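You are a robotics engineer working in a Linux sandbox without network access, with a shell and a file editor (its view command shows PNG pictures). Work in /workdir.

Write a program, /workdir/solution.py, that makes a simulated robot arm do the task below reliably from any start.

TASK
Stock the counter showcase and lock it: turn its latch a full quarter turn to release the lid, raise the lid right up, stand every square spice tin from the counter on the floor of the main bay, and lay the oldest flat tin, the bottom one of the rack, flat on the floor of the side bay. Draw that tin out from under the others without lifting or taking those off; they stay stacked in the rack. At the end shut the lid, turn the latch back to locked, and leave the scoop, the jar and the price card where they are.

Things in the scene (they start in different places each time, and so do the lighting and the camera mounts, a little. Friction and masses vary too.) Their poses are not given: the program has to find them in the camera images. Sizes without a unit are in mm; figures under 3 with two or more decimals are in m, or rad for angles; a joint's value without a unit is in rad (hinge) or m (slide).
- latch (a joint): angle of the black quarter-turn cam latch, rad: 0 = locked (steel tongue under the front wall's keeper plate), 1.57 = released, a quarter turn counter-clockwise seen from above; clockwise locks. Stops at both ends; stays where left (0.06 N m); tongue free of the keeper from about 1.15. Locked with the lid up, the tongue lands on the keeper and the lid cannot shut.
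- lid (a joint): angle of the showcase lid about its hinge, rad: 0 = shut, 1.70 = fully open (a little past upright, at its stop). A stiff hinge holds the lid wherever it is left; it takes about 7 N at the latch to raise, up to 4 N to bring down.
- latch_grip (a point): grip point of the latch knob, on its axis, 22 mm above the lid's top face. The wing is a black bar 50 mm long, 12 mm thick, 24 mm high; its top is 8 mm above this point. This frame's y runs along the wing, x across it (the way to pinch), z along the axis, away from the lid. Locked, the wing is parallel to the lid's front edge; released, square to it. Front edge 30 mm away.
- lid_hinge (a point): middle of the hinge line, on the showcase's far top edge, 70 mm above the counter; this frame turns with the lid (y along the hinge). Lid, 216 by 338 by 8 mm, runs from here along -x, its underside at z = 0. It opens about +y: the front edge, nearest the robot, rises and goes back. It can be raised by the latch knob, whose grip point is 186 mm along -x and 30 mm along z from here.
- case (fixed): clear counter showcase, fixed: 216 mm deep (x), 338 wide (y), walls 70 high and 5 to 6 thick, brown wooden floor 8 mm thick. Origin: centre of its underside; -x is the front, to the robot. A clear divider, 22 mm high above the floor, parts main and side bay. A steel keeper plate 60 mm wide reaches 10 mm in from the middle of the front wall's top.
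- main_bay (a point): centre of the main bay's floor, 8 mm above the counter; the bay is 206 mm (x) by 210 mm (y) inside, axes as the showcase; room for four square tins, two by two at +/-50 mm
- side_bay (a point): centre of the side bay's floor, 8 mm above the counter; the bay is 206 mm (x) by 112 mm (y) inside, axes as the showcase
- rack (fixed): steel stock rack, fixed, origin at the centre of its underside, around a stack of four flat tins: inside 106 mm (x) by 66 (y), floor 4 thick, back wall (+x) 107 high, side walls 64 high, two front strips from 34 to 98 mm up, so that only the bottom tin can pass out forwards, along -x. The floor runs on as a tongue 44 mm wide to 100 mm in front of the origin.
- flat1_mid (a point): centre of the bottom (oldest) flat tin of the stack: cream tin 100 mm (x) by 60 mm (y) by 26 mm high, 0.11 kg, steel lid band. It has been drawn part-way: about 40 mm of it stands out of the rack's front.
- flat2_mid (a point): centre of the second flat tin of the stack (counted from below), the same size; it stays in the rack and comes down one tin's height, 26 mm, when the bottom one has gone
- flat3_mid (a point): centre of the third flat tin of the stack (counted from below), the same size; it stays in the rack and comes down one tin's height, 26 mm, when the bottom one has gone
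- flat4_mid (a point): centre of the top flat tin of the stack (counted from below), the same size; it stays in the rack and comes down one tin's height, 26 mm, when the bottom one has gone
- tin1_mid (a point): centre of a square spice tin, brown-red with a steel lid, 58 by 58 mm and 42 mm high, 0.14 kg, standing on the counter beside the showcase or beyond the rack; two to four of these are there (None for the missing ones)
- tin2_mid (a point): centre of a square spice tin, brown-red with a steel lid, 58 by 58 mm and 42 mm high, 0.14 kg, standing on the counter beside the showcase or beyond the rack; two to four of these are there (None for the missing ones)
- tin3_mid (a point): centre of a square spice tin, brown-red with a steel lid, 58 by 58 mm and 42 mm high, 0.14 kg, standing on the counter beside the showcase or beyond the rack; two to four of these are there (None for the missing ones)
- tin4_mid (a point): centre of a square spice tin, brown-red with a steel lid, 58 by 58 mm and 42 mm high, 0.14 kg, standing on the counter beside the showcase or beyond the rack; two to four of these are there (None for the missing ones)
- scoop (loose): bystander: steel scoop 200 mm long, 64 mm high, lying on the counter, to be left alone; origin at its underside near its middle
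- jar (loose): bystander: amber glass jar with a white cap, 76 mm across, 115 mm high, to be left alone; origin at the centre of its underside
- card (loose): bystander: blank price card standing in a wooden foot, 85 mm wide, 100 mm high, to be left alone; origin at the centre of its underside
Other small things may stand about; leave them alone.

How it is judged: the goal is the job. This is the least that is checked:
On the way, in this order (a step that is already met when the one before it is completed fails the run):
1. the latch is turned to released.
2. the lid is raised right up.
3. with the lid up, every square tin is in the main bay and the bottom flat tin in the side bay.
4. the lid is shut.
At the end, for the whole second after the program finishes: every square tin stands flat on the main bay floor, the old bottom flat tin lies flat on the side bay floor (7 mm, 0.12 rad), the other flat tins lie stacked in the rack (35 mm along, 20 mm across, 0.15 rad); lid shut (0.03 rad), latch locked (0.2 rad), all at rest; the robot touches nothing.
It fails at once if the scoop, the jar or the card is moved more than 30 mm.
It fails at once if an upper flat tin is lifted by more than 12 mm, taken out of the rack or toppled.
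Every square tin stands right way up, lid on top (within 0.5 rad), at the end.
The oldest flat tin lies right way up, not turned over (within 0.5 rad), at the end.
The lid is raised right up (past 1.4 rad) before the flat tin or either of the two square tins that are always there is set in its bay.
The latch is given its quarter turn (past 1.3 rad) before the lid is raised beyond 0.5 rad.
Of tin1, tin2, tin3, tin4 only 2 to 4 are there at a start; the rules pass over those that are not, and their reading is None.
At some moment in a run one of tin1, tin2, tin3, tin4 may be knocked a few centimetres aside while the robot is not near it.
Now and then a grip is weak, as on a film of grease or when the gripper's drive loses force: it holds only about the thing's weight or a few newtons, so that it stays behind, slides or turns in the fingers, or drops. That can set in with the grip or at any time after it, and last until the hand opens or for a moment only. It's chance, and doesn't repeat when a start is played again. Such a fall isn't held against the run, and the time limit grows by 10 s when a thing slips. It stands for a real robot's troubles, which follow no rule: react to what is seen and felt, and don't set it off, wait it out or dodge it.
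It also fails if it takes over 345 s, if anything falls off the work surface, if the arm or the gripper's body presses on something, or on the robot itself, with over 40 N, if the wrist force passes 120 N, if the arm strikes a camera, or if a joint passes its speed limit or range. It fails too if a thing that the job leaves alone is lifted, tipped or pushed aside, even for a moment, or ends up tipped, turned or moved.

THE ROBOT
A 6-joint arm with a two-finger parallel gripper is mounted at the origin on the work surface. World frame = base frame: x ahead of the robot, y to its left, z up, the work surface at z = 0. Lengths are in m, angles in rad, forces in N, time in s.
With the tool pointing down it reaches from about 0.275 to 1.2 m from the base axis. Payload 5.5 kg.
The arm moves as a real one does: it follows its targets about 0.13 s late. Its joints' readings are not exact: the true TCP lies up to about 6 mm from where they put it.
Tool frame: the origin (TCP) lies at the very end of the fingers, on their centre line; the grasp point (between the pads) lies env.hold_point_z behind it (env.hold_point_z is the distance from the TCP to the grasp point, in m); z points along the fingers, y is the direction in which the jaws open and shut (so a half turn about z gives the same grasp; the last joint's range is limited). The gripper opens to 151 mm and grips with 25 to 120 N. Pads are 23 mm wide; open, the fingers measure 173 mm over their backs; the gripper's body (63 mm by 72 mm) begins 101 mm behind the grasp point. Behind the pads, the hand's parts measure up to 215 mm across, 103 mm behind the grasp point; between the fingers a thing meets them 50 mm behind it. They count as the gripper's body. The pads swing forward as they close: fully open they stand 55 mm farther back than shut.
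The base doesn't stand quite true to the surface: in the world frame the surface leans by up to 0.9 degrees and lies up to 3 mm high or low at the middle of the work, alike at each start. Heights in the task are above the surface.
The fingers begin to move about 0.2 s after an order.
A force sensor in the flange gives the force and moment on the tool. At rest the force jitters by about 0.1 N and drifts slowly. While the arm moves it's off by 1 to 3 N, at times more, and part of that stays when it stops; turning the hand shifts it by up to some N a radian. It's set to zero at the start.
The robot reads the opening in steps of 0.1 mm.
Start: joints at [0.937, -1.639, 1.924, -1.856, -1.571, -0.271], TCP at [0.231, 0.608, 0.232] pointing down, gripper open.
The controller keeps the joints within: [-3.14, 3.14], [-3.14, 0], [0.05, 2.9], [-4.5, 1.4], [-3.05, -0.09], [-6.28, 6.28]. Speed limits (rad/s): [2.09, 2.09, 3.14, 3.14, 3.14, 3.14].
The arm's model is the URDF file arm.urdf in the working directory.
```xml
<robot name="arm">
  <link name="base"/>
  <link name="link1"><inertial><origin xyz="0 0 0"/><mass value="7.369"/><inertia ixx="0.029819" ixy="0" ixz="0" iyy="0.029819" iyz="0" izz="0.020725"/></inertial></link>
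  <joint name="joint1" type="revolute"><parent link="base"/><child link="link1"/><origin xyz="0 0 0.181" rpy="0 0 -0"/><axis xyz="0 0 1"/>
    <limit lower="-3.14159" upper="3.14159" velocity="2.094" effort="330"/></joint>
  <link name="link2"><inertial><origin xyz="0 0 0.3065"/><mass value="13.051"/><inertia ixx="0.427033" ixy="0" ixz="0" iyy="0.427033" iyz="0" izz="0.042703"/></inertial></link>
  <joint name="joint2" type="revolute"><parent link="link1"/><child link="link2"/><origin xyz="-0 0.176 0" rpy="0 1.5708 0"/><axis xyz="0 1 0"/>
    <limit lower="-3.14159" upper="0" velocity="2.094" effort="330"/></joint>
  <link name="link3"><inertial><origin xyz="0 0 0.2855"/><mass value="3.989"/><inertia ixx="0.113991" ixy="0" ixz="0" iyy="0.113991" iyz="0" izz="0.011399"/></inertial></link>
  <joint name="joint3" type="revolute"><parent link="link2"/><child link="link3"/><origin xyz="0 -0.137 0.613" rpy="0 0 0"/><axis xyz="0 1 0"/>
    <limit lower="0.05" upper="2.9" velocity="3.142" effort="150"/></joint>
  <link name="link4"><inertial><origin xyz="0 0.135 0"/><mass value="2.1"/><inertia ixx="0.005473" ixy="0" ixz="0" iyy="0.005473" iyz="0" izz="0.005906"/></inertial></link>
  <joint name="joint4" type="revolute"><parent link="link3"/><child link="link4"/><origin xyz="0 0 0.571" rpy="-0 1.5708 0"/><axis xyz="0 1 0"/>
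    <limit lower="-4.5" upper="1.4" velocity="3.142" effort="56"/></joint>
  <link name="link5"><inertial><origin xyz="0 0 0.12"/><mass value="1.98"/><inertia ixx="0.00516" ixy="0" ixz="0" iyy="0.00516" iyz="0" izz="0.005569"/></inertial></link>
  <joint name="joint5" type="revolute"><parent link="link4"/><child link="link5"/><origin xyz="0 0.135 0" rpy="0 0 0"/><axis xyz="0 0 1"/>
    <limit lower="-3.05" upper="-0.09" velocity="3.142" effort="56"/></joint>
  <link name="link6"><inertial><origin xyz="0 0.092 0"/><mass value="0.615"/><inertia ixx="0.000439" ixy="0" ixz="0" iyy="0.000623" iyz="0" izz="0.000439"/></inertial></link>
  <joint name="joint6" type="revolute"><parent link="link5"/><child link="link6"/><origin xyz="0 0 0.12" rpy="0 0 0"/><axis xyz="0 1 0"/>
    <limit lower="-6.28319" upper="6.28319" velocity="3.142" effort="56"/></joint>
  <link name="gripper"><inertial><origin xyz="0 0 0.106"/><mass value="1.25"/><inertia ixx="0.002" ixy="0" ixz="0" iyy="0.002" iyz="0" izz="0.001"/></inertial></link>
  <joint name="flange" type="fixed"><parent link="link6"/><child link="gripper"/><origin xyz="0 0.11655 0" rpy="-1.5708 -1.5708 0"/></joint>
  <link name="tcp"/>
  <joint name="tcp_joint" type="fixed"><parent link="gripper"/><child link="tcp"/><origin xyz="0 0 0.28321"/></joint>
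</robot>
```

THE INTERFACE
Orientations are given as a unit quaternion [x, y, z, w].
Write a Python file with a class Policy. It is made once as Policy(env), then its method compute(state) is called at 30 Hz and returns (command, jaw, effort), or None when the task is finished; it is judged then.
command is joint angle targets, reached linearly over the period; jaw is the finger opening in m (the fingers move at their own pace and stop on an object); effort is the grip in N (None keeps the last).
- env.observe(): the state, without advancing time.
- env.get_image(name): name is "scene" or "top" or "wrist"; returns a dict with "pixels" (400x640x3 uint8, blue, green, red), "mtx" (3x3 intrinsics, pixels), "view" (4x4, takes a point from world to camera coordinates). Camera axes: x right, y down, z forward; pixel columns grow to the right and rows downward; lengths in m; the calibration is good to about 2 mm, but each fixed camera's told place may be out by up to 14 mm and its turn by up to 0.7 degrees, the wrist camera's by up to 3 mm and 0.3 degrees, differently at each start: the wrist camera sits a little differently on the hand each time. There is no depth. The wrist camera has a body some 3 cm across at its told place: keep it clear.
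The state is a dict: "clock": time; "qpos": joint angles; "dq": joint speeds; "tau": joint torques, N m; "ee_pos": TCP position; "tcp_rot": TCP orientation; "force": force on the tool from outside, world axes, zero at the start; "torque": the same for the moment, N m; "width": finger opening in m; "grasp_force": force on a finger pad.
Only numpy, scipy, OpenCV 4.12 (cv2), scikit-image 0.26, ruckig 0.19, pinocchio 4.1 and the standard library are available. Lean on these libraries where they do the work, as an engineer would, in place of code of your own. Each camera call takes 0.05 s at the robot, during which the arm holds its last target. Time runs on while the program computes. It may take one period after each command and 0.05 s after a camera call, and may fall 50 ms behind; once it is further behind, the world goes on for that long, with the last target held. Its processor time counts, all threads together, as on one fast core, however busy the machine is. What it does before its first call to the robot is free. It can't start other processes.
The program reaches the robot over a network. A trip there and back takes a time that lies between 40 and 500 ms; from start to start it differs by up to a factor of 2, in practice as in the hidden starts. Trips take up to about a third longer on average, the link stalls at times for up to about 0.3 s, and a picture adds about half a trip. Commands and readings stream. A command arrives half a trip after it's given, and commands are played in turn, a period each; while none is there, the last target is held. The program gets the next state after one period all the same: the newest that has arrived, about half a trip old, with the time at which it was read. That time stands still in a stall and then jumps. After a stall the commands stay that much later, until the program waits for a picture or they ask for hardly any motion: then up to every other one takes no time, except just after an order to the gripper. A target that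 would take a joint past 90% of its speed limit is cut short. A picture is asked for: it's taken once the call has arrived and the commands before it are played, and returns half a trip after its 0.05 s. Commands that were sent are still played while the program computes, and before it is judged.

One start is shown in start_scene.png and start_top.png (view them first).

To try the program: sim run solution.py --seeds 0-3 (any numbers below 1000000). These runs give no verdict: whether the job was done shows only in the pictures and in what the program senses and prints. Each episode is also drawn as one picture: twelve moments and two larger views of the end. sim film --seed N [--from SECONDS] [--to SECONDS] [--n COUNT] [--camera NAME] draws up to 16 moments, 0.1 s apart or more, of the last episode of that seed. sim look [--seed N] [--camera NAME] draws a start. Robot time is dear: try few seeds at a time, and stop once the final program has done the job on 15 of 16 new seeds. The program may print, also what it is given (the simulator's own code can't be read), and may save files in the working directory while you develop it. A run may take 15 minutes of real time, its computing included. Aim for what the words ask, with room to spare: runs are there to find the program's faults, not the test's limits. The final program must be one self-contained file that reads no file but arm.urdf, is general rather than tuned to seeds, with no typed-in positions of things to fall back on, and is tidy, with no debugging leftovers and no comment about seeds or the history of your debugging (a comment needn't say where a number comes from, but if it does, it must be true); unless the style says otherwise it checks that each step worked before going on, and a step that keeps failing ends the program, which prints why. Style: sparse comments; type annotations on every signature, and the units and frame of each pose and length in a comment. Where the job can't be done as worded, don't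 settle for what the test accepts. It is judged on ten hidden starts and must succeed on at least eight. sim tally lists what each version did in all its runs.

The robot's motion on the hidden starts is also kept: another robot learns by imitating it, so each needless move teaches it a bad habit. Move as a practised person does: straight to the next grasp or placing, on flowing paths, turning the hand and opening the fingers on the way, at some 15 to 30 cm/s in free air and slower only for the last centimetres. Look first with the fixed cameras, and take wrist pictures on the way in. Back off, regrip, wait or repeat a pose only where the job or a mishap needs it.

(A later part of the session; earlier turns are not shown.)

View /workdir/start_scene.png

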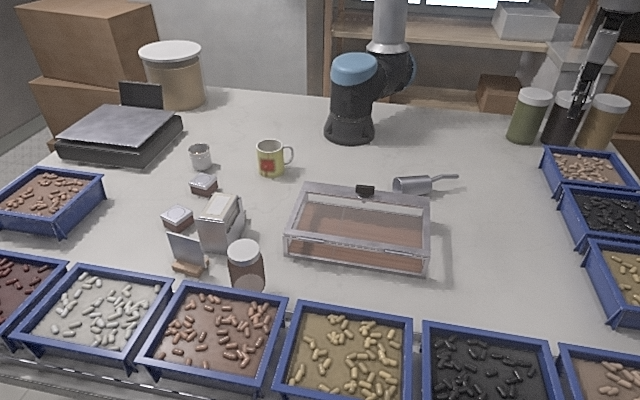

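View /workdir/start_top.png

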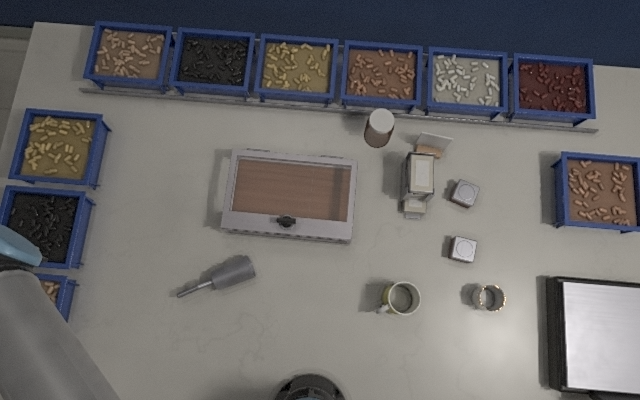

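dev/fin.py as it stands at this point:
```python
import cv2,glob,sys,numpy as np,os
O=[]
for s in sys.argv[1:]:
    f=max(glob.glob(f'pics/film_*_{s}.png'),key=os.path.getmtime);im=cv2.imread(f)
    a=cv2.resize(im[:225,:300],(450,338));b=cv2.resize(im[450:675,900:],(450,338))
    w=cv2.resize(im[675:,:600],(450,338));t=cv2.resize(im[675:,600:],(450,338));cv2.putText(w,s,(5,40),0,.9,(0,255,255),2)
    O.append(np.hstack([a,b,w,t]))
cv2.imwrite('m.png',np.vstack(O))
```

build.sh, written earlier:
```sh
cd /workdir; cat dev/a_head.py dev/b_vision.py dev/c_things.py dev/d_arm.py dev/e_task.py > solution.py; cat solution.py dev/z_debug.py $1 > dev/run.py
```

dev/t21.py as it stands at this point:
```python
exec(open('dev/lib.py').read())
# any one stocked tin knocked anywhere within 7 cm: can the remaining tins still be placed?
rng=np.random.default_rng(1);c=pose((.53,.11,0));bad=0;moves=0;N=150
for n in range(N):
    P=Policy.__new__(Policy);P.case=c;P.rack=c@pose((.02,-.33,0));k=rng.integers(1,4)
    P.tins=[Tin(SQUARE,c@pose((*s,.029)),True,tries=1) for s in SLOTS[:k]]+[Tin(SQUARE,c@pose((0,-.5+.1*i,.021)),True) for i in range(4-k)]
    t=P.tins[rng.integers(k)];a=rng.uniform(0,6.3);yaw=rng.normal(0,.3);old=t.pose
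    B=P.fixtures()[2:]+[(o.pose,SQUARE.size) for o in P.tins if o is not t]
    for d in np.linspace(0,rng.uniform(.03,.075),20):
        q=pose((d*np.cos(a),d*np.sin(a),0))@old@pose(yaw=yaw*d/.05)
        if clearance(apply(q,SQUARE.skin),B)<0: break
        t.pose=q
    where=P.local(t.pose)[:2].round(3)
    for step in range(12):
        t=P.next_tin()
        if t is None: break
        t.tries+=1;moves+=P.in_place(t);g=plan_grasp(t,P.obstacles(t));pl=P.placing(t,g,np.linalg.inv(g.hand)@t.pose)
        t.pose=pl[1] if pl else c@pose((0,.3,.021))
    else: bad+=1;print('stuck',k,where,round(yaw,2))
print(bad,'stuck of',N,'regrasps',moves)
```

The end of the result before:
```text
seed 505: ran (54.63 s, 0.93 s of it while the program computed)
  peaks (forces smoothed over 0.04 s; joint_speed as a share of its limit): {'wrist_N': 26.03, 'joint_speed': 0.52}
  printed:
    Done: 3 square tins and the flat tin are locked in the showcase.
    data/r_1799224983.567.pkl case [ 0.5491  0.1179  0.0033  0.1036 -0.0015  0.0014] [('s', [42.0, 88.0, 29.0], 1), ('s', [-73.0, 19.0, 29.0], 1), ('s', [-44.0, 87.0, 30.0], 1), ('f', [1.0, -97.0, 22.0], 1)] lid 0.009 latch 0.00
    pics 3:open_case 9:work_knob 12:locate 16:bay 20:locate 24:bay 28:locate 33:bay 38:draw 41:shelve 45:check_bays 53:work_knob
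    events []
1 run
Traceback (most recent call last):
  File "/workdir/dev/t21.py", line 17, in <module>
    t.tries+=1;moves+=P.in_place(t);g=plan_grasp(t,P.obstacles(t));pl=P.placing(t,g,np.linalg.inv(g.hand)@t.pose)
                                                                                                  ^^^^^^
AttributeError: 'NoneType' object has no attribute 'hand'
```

```bash
cd /workdir; sed -i 's/(0,-.5+.1\*i,.021)/(-.13+.13*i,.32,.021)/; s/else c@pose((0,.3,.021))/else c@pose((0,.5,.021))/' dev/t21.py; python3 dev/t21.py
```

```text
0 stuck of 150 regrasps 59
```

```bash
cd /workdir; sh dev/build.sh; sim run solution.py --seeds 600-603 | grep -v drawn; sim tally | tail -1; python3 dev/fin.py 600 601 602 603
```

View /workdir/m.png

```text
seed 600: ran (47.36 s, 0.59 s of it while the program computed)
  peaks (forces smoothed over 0.04 s; joint_speed as a share of its limit): {'wrist_N': 34.81, 'joint_speed': 0.52}
  printed:
    Done: 2 square tins and the flat tin are locked in the showcase.
seed 601: ran (62.05 s, 0.75 s of it while the program computed)
  peaks (forces smoothed over 0.04 s; joint_speed as a share of its limit): {'wrist_N': 25.68, 'joint_speed': 0.52}
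  printed:
    Done: 4 square tins and the flat tin are locked in the showcase.
seed 602: ran (62.51 s, 1.46 s of it while the program computed)
  peaks (forces smoothed over 0.04 s; joint_speed as a share of its limit): {'wrist_N': 38.37, 'joint_speed': 0.52}
  printed:
    A square tin slipped or ran into something.
    A flat tin slipped or ran into something.
    Done: 3 square tins and the flat tin are locked in the showcase.
seed 603: ran (64.63 s, 0.93 s of it while the program computed)
  peaks (forces smoothed over 0.04 s; joint_speed as a share of its limit): {'wrist_N': 35.76, 'joint_speed': 0.52}
  printed:
    A flat tin slipped or ran into something.
    Done: 4 square tins and the flat tin are locked in the showcase.
4 run
version 24, solution.py as it stands: 4 runs, on seeds 600-603; peak wrist force 38 N, highest fall 49 mm, largest shift of a thing to be left alone 0 mm
```

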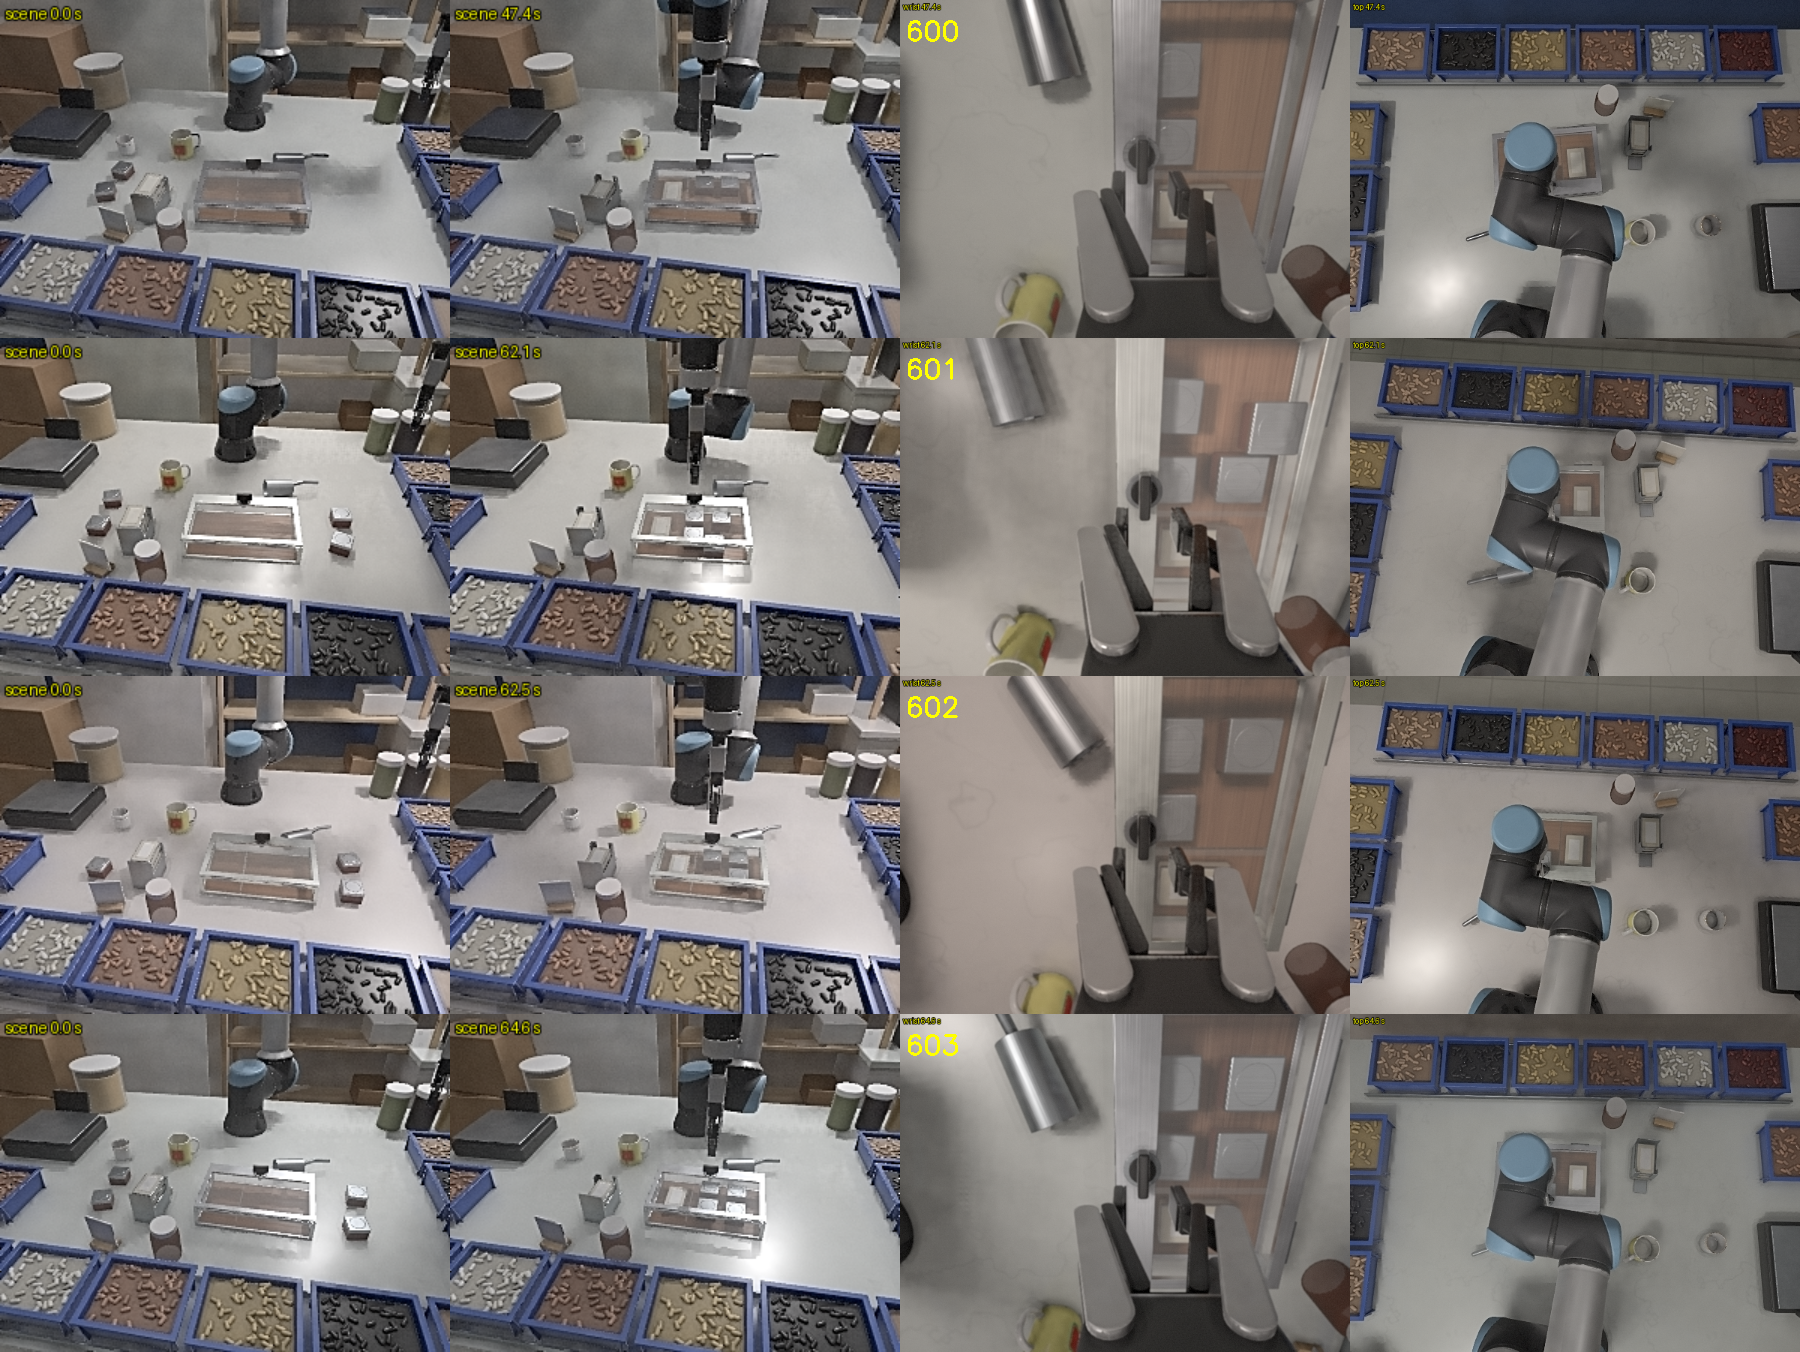

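```bash
cd /workdir; sim run solution.py --seeds 604-607 | grep -v drawn; sim tally | tail -1; python3 dev/fin.py 604 605 606 607
```

View /workdir/m.png

```text
seed 604: ran (61.03 s, 0.72 s of it while the program computed)
  peaks (forces smoothed over 0.04 s; joint_speed as a share of its limit): {'wrist_N': 21.07, 'joint_speed': 0.52}
  printed:
    Done: 4 square tins and the flat tin are locked in the showcase.
seed 605: ran (58.15 s, 0.97 s of it while the program computed)
  peaks (forces smoothed over 0.04 s; joint_speed as a share of its limit): {'wrist_N': 37.78, 'joint_speed': 0.52}
  printed:
    A flat tin slipped or ran into something.
    Done: 3 square tins and the flat tin are locked in the showcase.
seed 606: ran (55.71 s, 0.83 s of it while the program computed)
  peaks (forces smoothed over 0.04 s; joint_speed as a share of its limit): {'wrist_N': 30.77, 'joint_speed': 0.52}
  printed:
    Done: 3 square tins and the flat tin are locked in the showcase.
seed 607: ran (52.52 s, 0.81 s of it while the program computed)
  peaks (forces smoothed over 0.04 s; joint_speed as a share of its limit): {'wrist_N': 38.28, 'joint_speed': 0.52}
  printed:
    Done: 3 square tins and the flat tin are locked in the showcase.
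4 run
version 24, solution.py as it stands: 8 runs, on seeds 600-607; peak wrist force 38 N, highest fall 49 mm, largest shift of a thing to be left alone 0 mm
```

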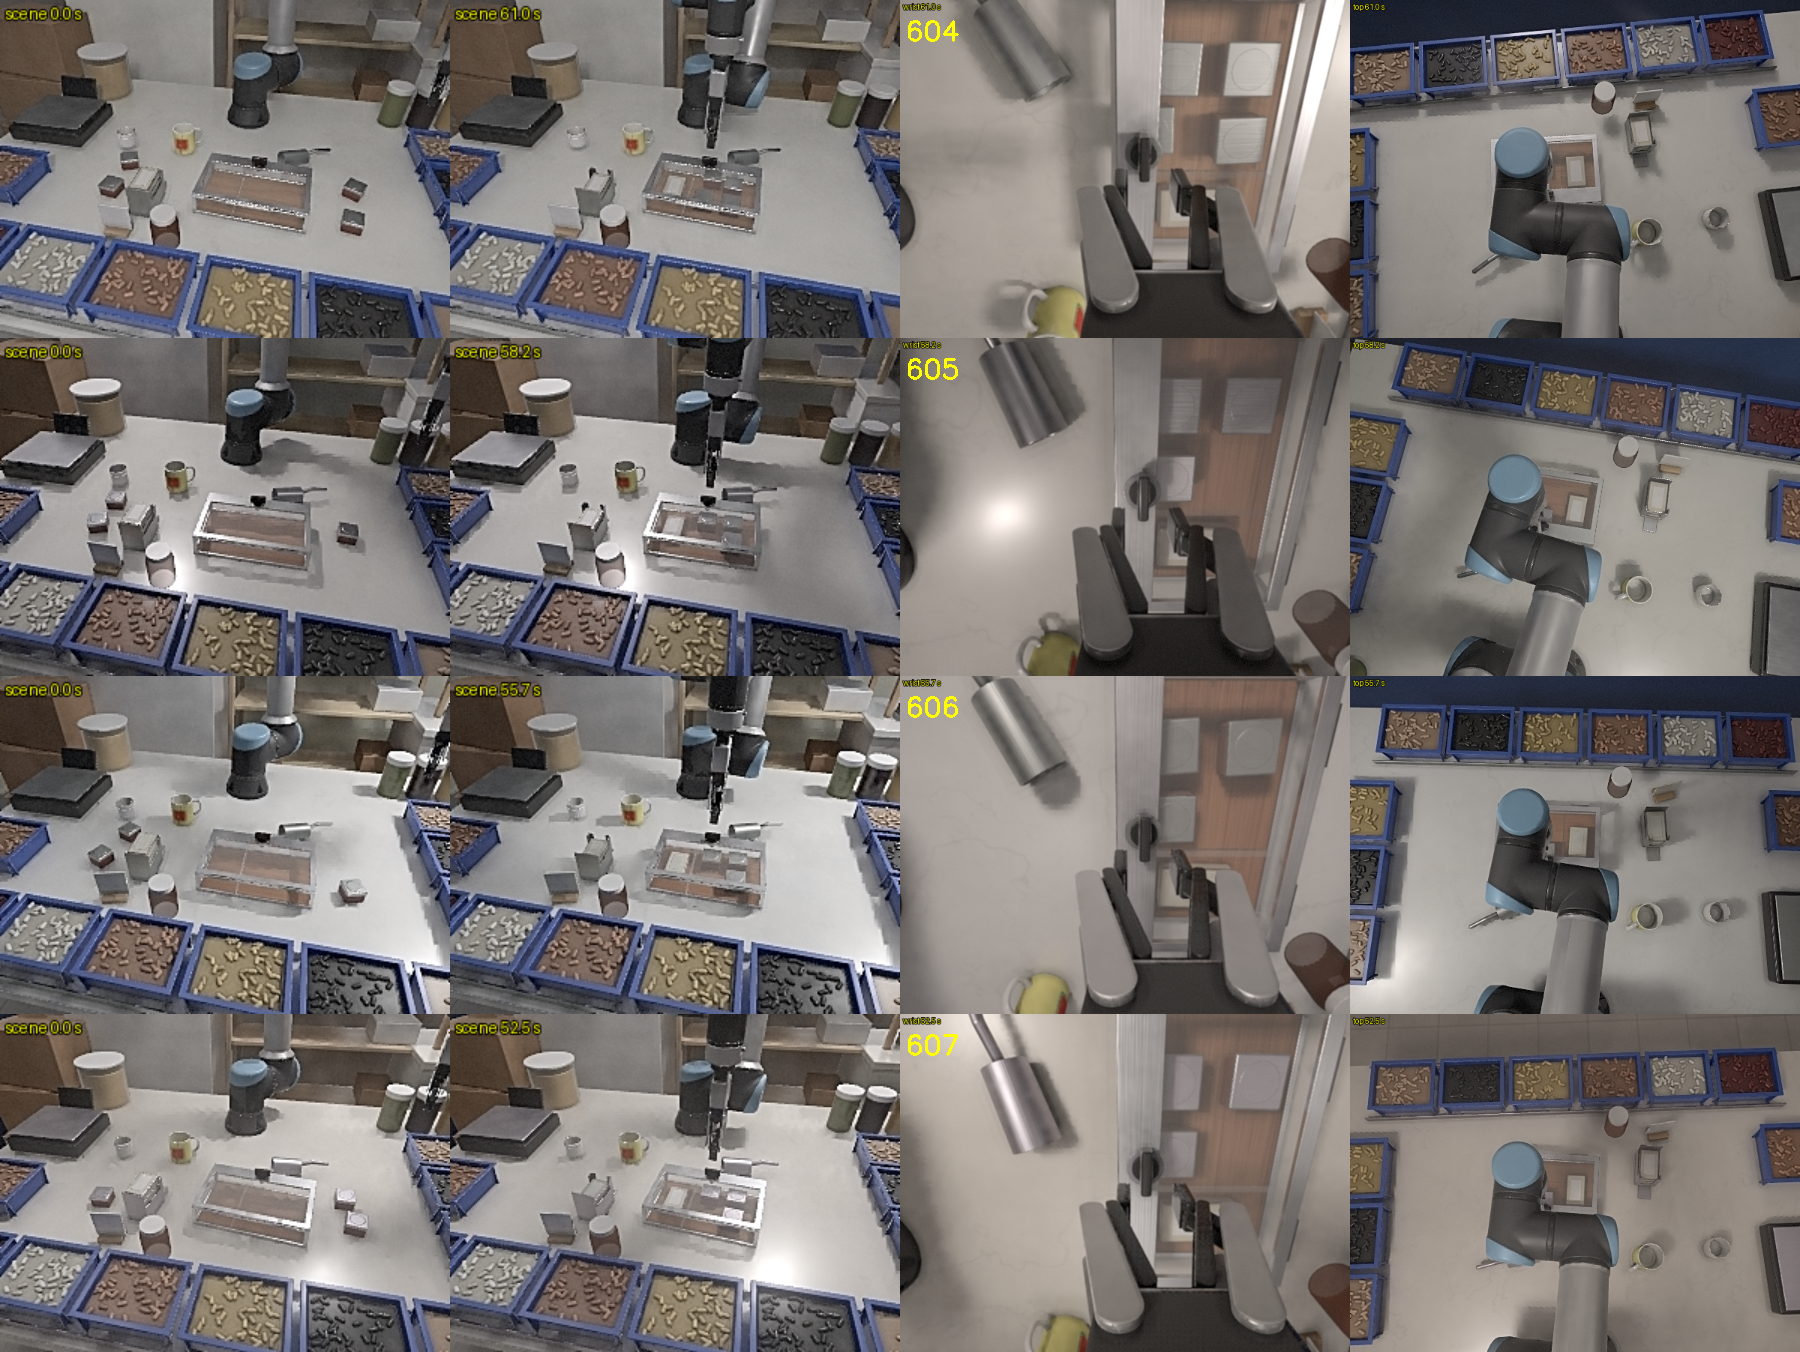

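```bash
cd /workdir; sim film --seed 603 --from 45 --to 54 --n 16 --camera wrist; cp $(ls -t pics/part* | head -1) a.png; sim film --seed 605 --from 37.5 --to 48 --n 16 --camera wrist; cp $(ls -t pics/part* | head -1) b.png
```

View /workdir/a.png

View /workdir/b.png

```text
picture: /workdir/pics/part_1_603.png
picture: /workdir/pics/part_2_605.png
```

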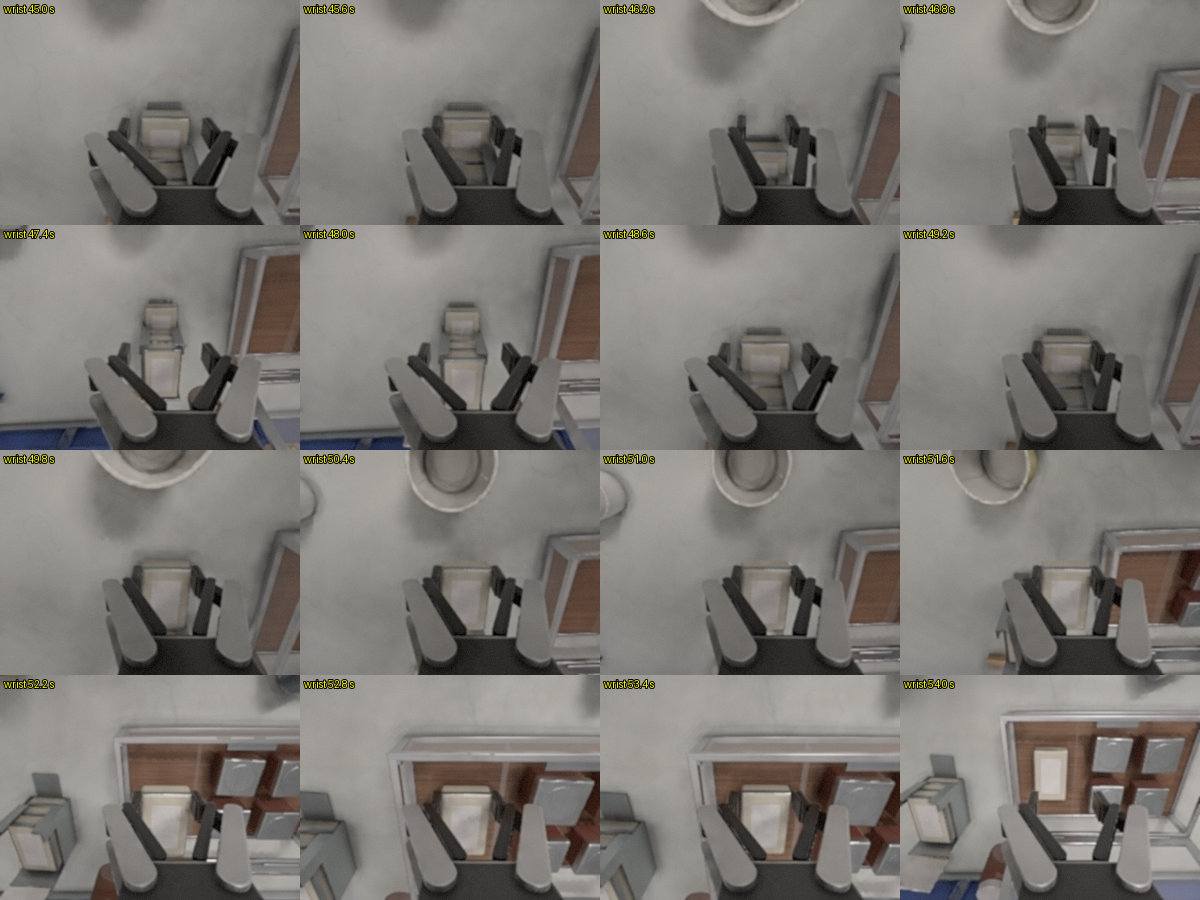

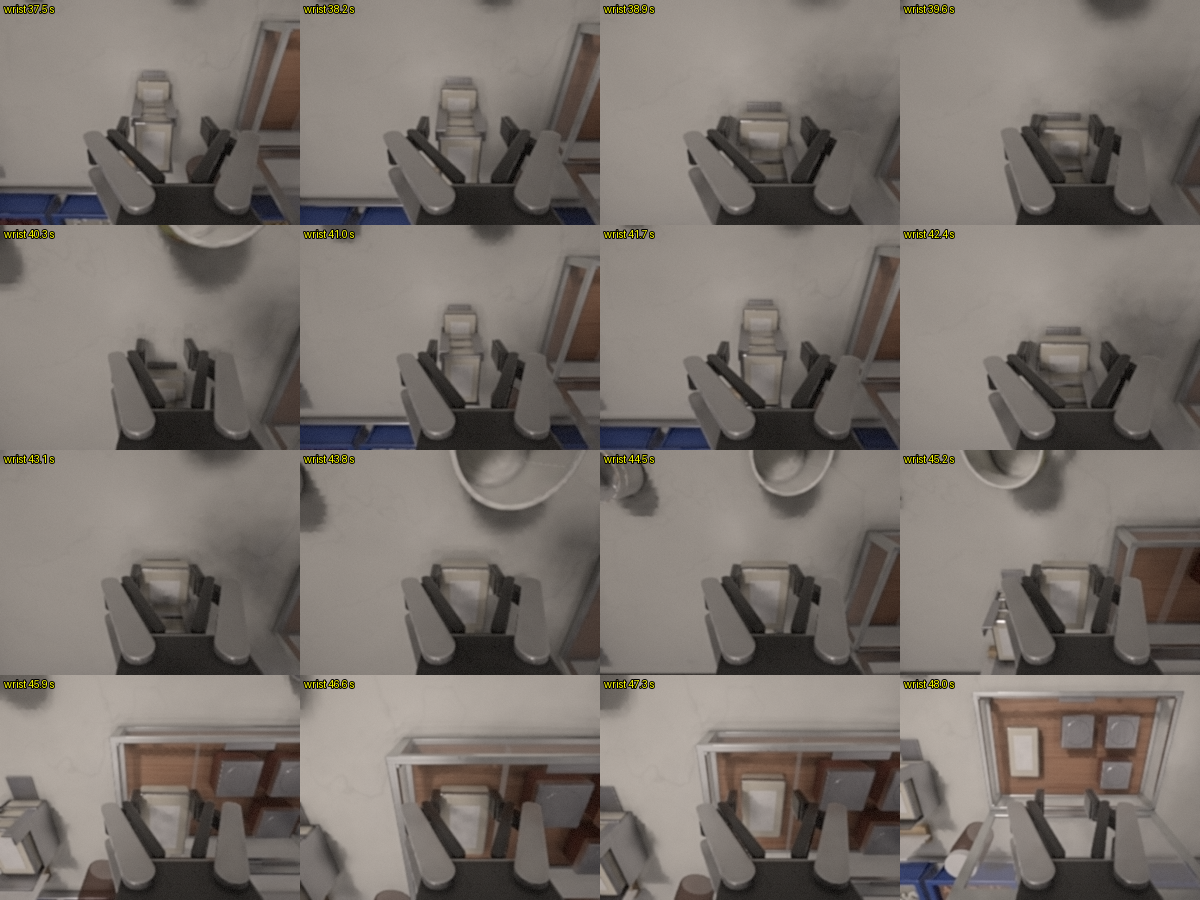

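```bash
cd /workdir; sim run solution.py --seeds 608-611 | grep -v drawn; sim tally | tail -1; python3 dev/fin.py 608 609 610 611
```

View /workdir/m.png

```text
seed 608: ran (55.83 s, 0.83 s of it while the program computed)
  peaks (forces smoothed over 0.04 s; joint_speed as a share of its limit): {'wrist_N': 28.66, 'joint_speed': 0.52}
  printed:
    Done: 3 square tins and the flat tin are locked in the showcase.
seed 609: ran (54.67 s, 0.7 s of it while the program computed)
  peaks (forces smoothed over 0.04 s; joint_speed as a share of its limit): {'wrist_N': 23.25, 'joint_speed': 0.52}
  printed:
    Done: 3 square tins and the flat tin are locked in the showcase.
seed 610: ran (66.08 s, 1.29 s of it while the program computed)
  peaks (forces smoothed over 0.04 s; joint_speed as a share of its limit): {'wrist_N': 36.13, 'joint_speed': 0.52}
  printed:
    A square tin slipped or ran into something.
    Done: 4 square tins and the flat tin are locked in the showcase.
seed 611: ran (61.0 s, 0.53 s of it while the program computed)
  peaks (forces smoothed over 0.04 s; joint_speed as a share of its limit): {'wrist_N': 27.4, 'joint_speed': 0.52}
  printed:
    Done: 4 square tins and the flat tin are locked in the showcase.
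4 run
version 24, solution.py as it stands: 12 runs, on seeds 600-611; peak wrist force 38 N, highest fall 49 mm, largest shift of a thing to be left alone 0 mm
```

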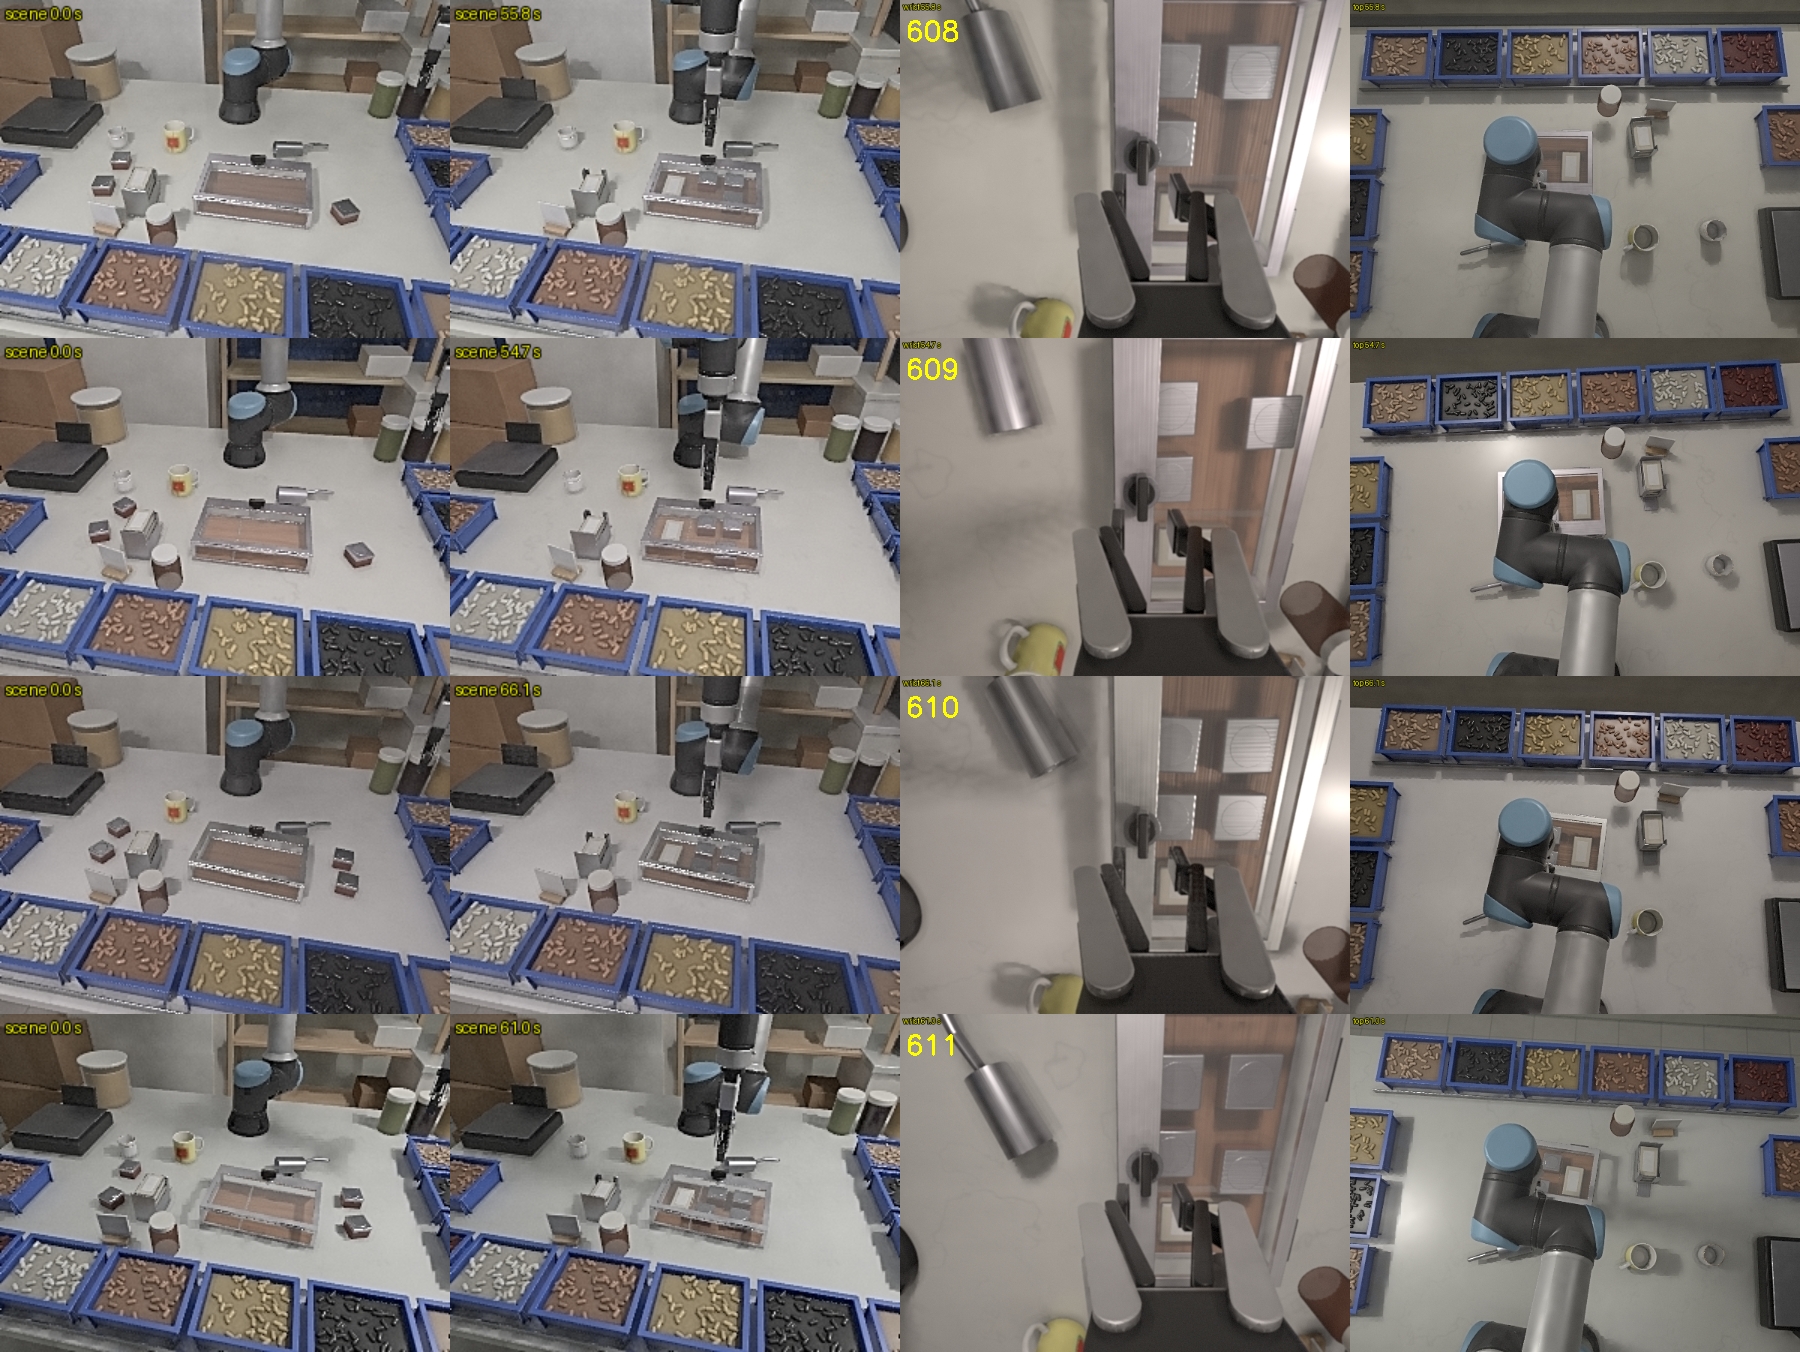

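```bash
cd /workdir; sim run solution.py --seeds 612-615 | grep -v drawn; sim tally | tail -1; python3 dev/fin.py 612 613 614 615; python3 - <<'E'
import ast,re
s=open('/workdir/solution.py').read();t=ast.parse(s)
for n in ast.walk(t):
    if isinstance(n,ast.FunctionDef) and (n.returns is None or any(a.annotation is None and a.arg!='self' for a in n.args.args)): print('unannot',n.name)
names={n.name for n in ast.walk(t) if isinstance(n,(ast.FunctionDef,ast.ClassDef))}|{n.id for n in ast.walk(t) if isinstance(n,ast.Name)}
print([x for x in names if len(re.findall(r'\b'+x+r'\b',s))<2], re.findall(r'(?i)seed|debug|pickle|open\(',s))
E
```

View /workdir/m.png

```text
seed 612: ran (67.15 s, 1.55 s of it while the program computed)
  peaks (forces smoothed over 0.04 s; joint_speed as a share of its limit): {'wrist_N': 27.44, 'joint_speed': 0.52}
  printed:
    A square tin slipped or ran into something.
    Done: 4 square tins and the flat tin are locked in the showcase.
seed 613: ran (47.03 s, 0.82 s of it while the program computed)
  peaks (forces smoothed over 0.04 s; joint_speed as a share of its limit): {'wrist_N': 28.82, 'joint_speed': 0.52}
  printed:
    Done: 2 square tins and the flat tin are locked in the showcase.
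seed 614: ran (52.81 s, 0.88 s of it while the program computed)
  peaks (forces smoothed over 0.04 s; joint_speed as a share of its limit): {'wrist_N': 24.75, 'joint_speed': 0.52}
  printed:
    Done: 3 square tins and the flat tin are locked in the showcase.
seed 615: ran (54.69 s, 0.94 s of it while the program computed)
  peaks (forces smoothed over 0.04 s; joint_speed as a share of its limit): {'wrist_N': 23.36, 'joint_speed': 0.52}
  printed:
    Done: 3 square tins and the flat tin are locked in the showcase.
4 run
version 24, solution.py as it stands: 16 runs, on seeds 600-615; peak wrist force 38 N, highest fall 49 mm, largest shift of a thing to be left alone 0 mm
['Exception', 'reversed', 'map', 'Policy', 'compute', 'StopIteration'] []
```

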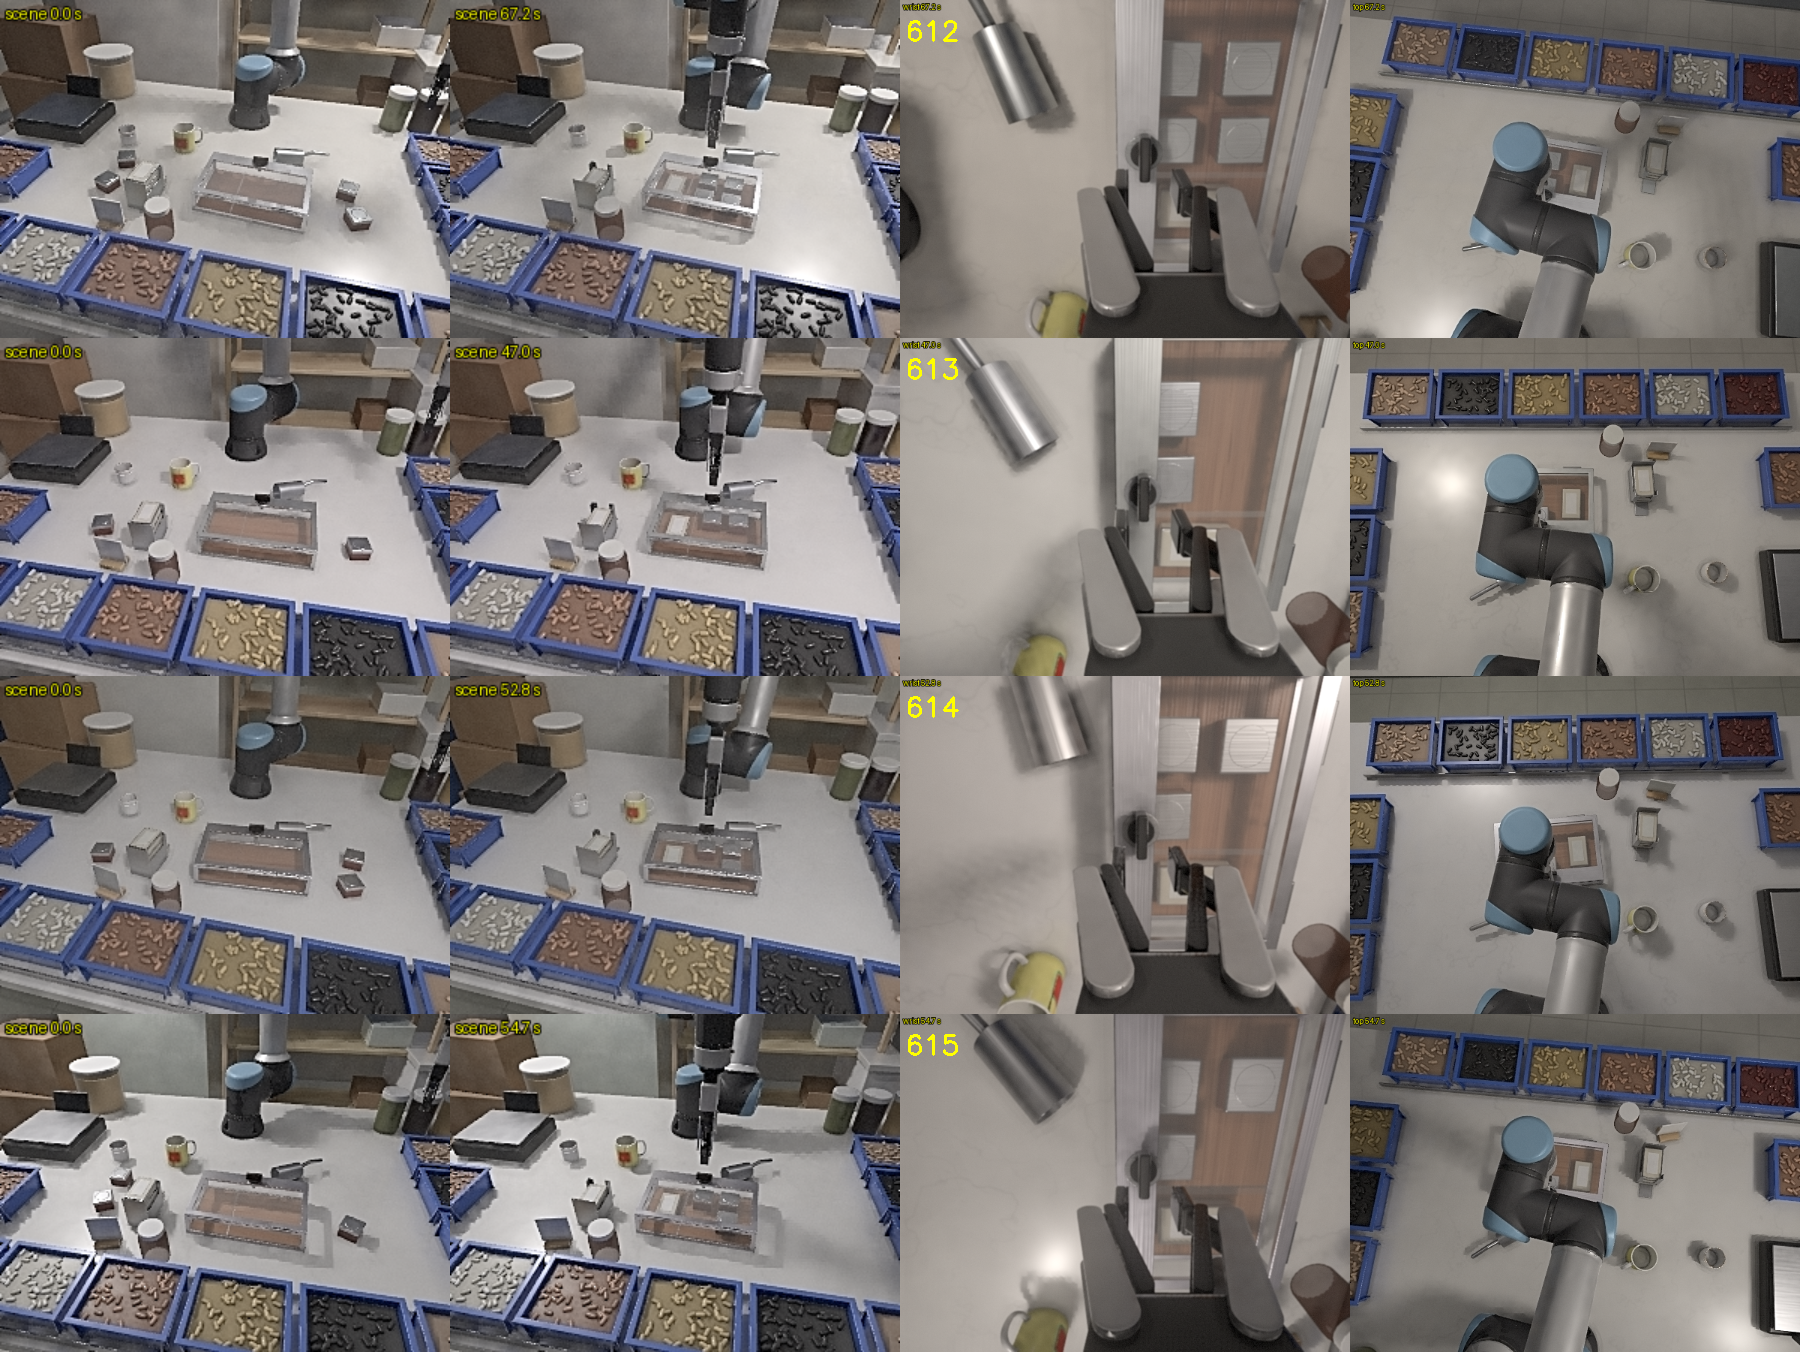

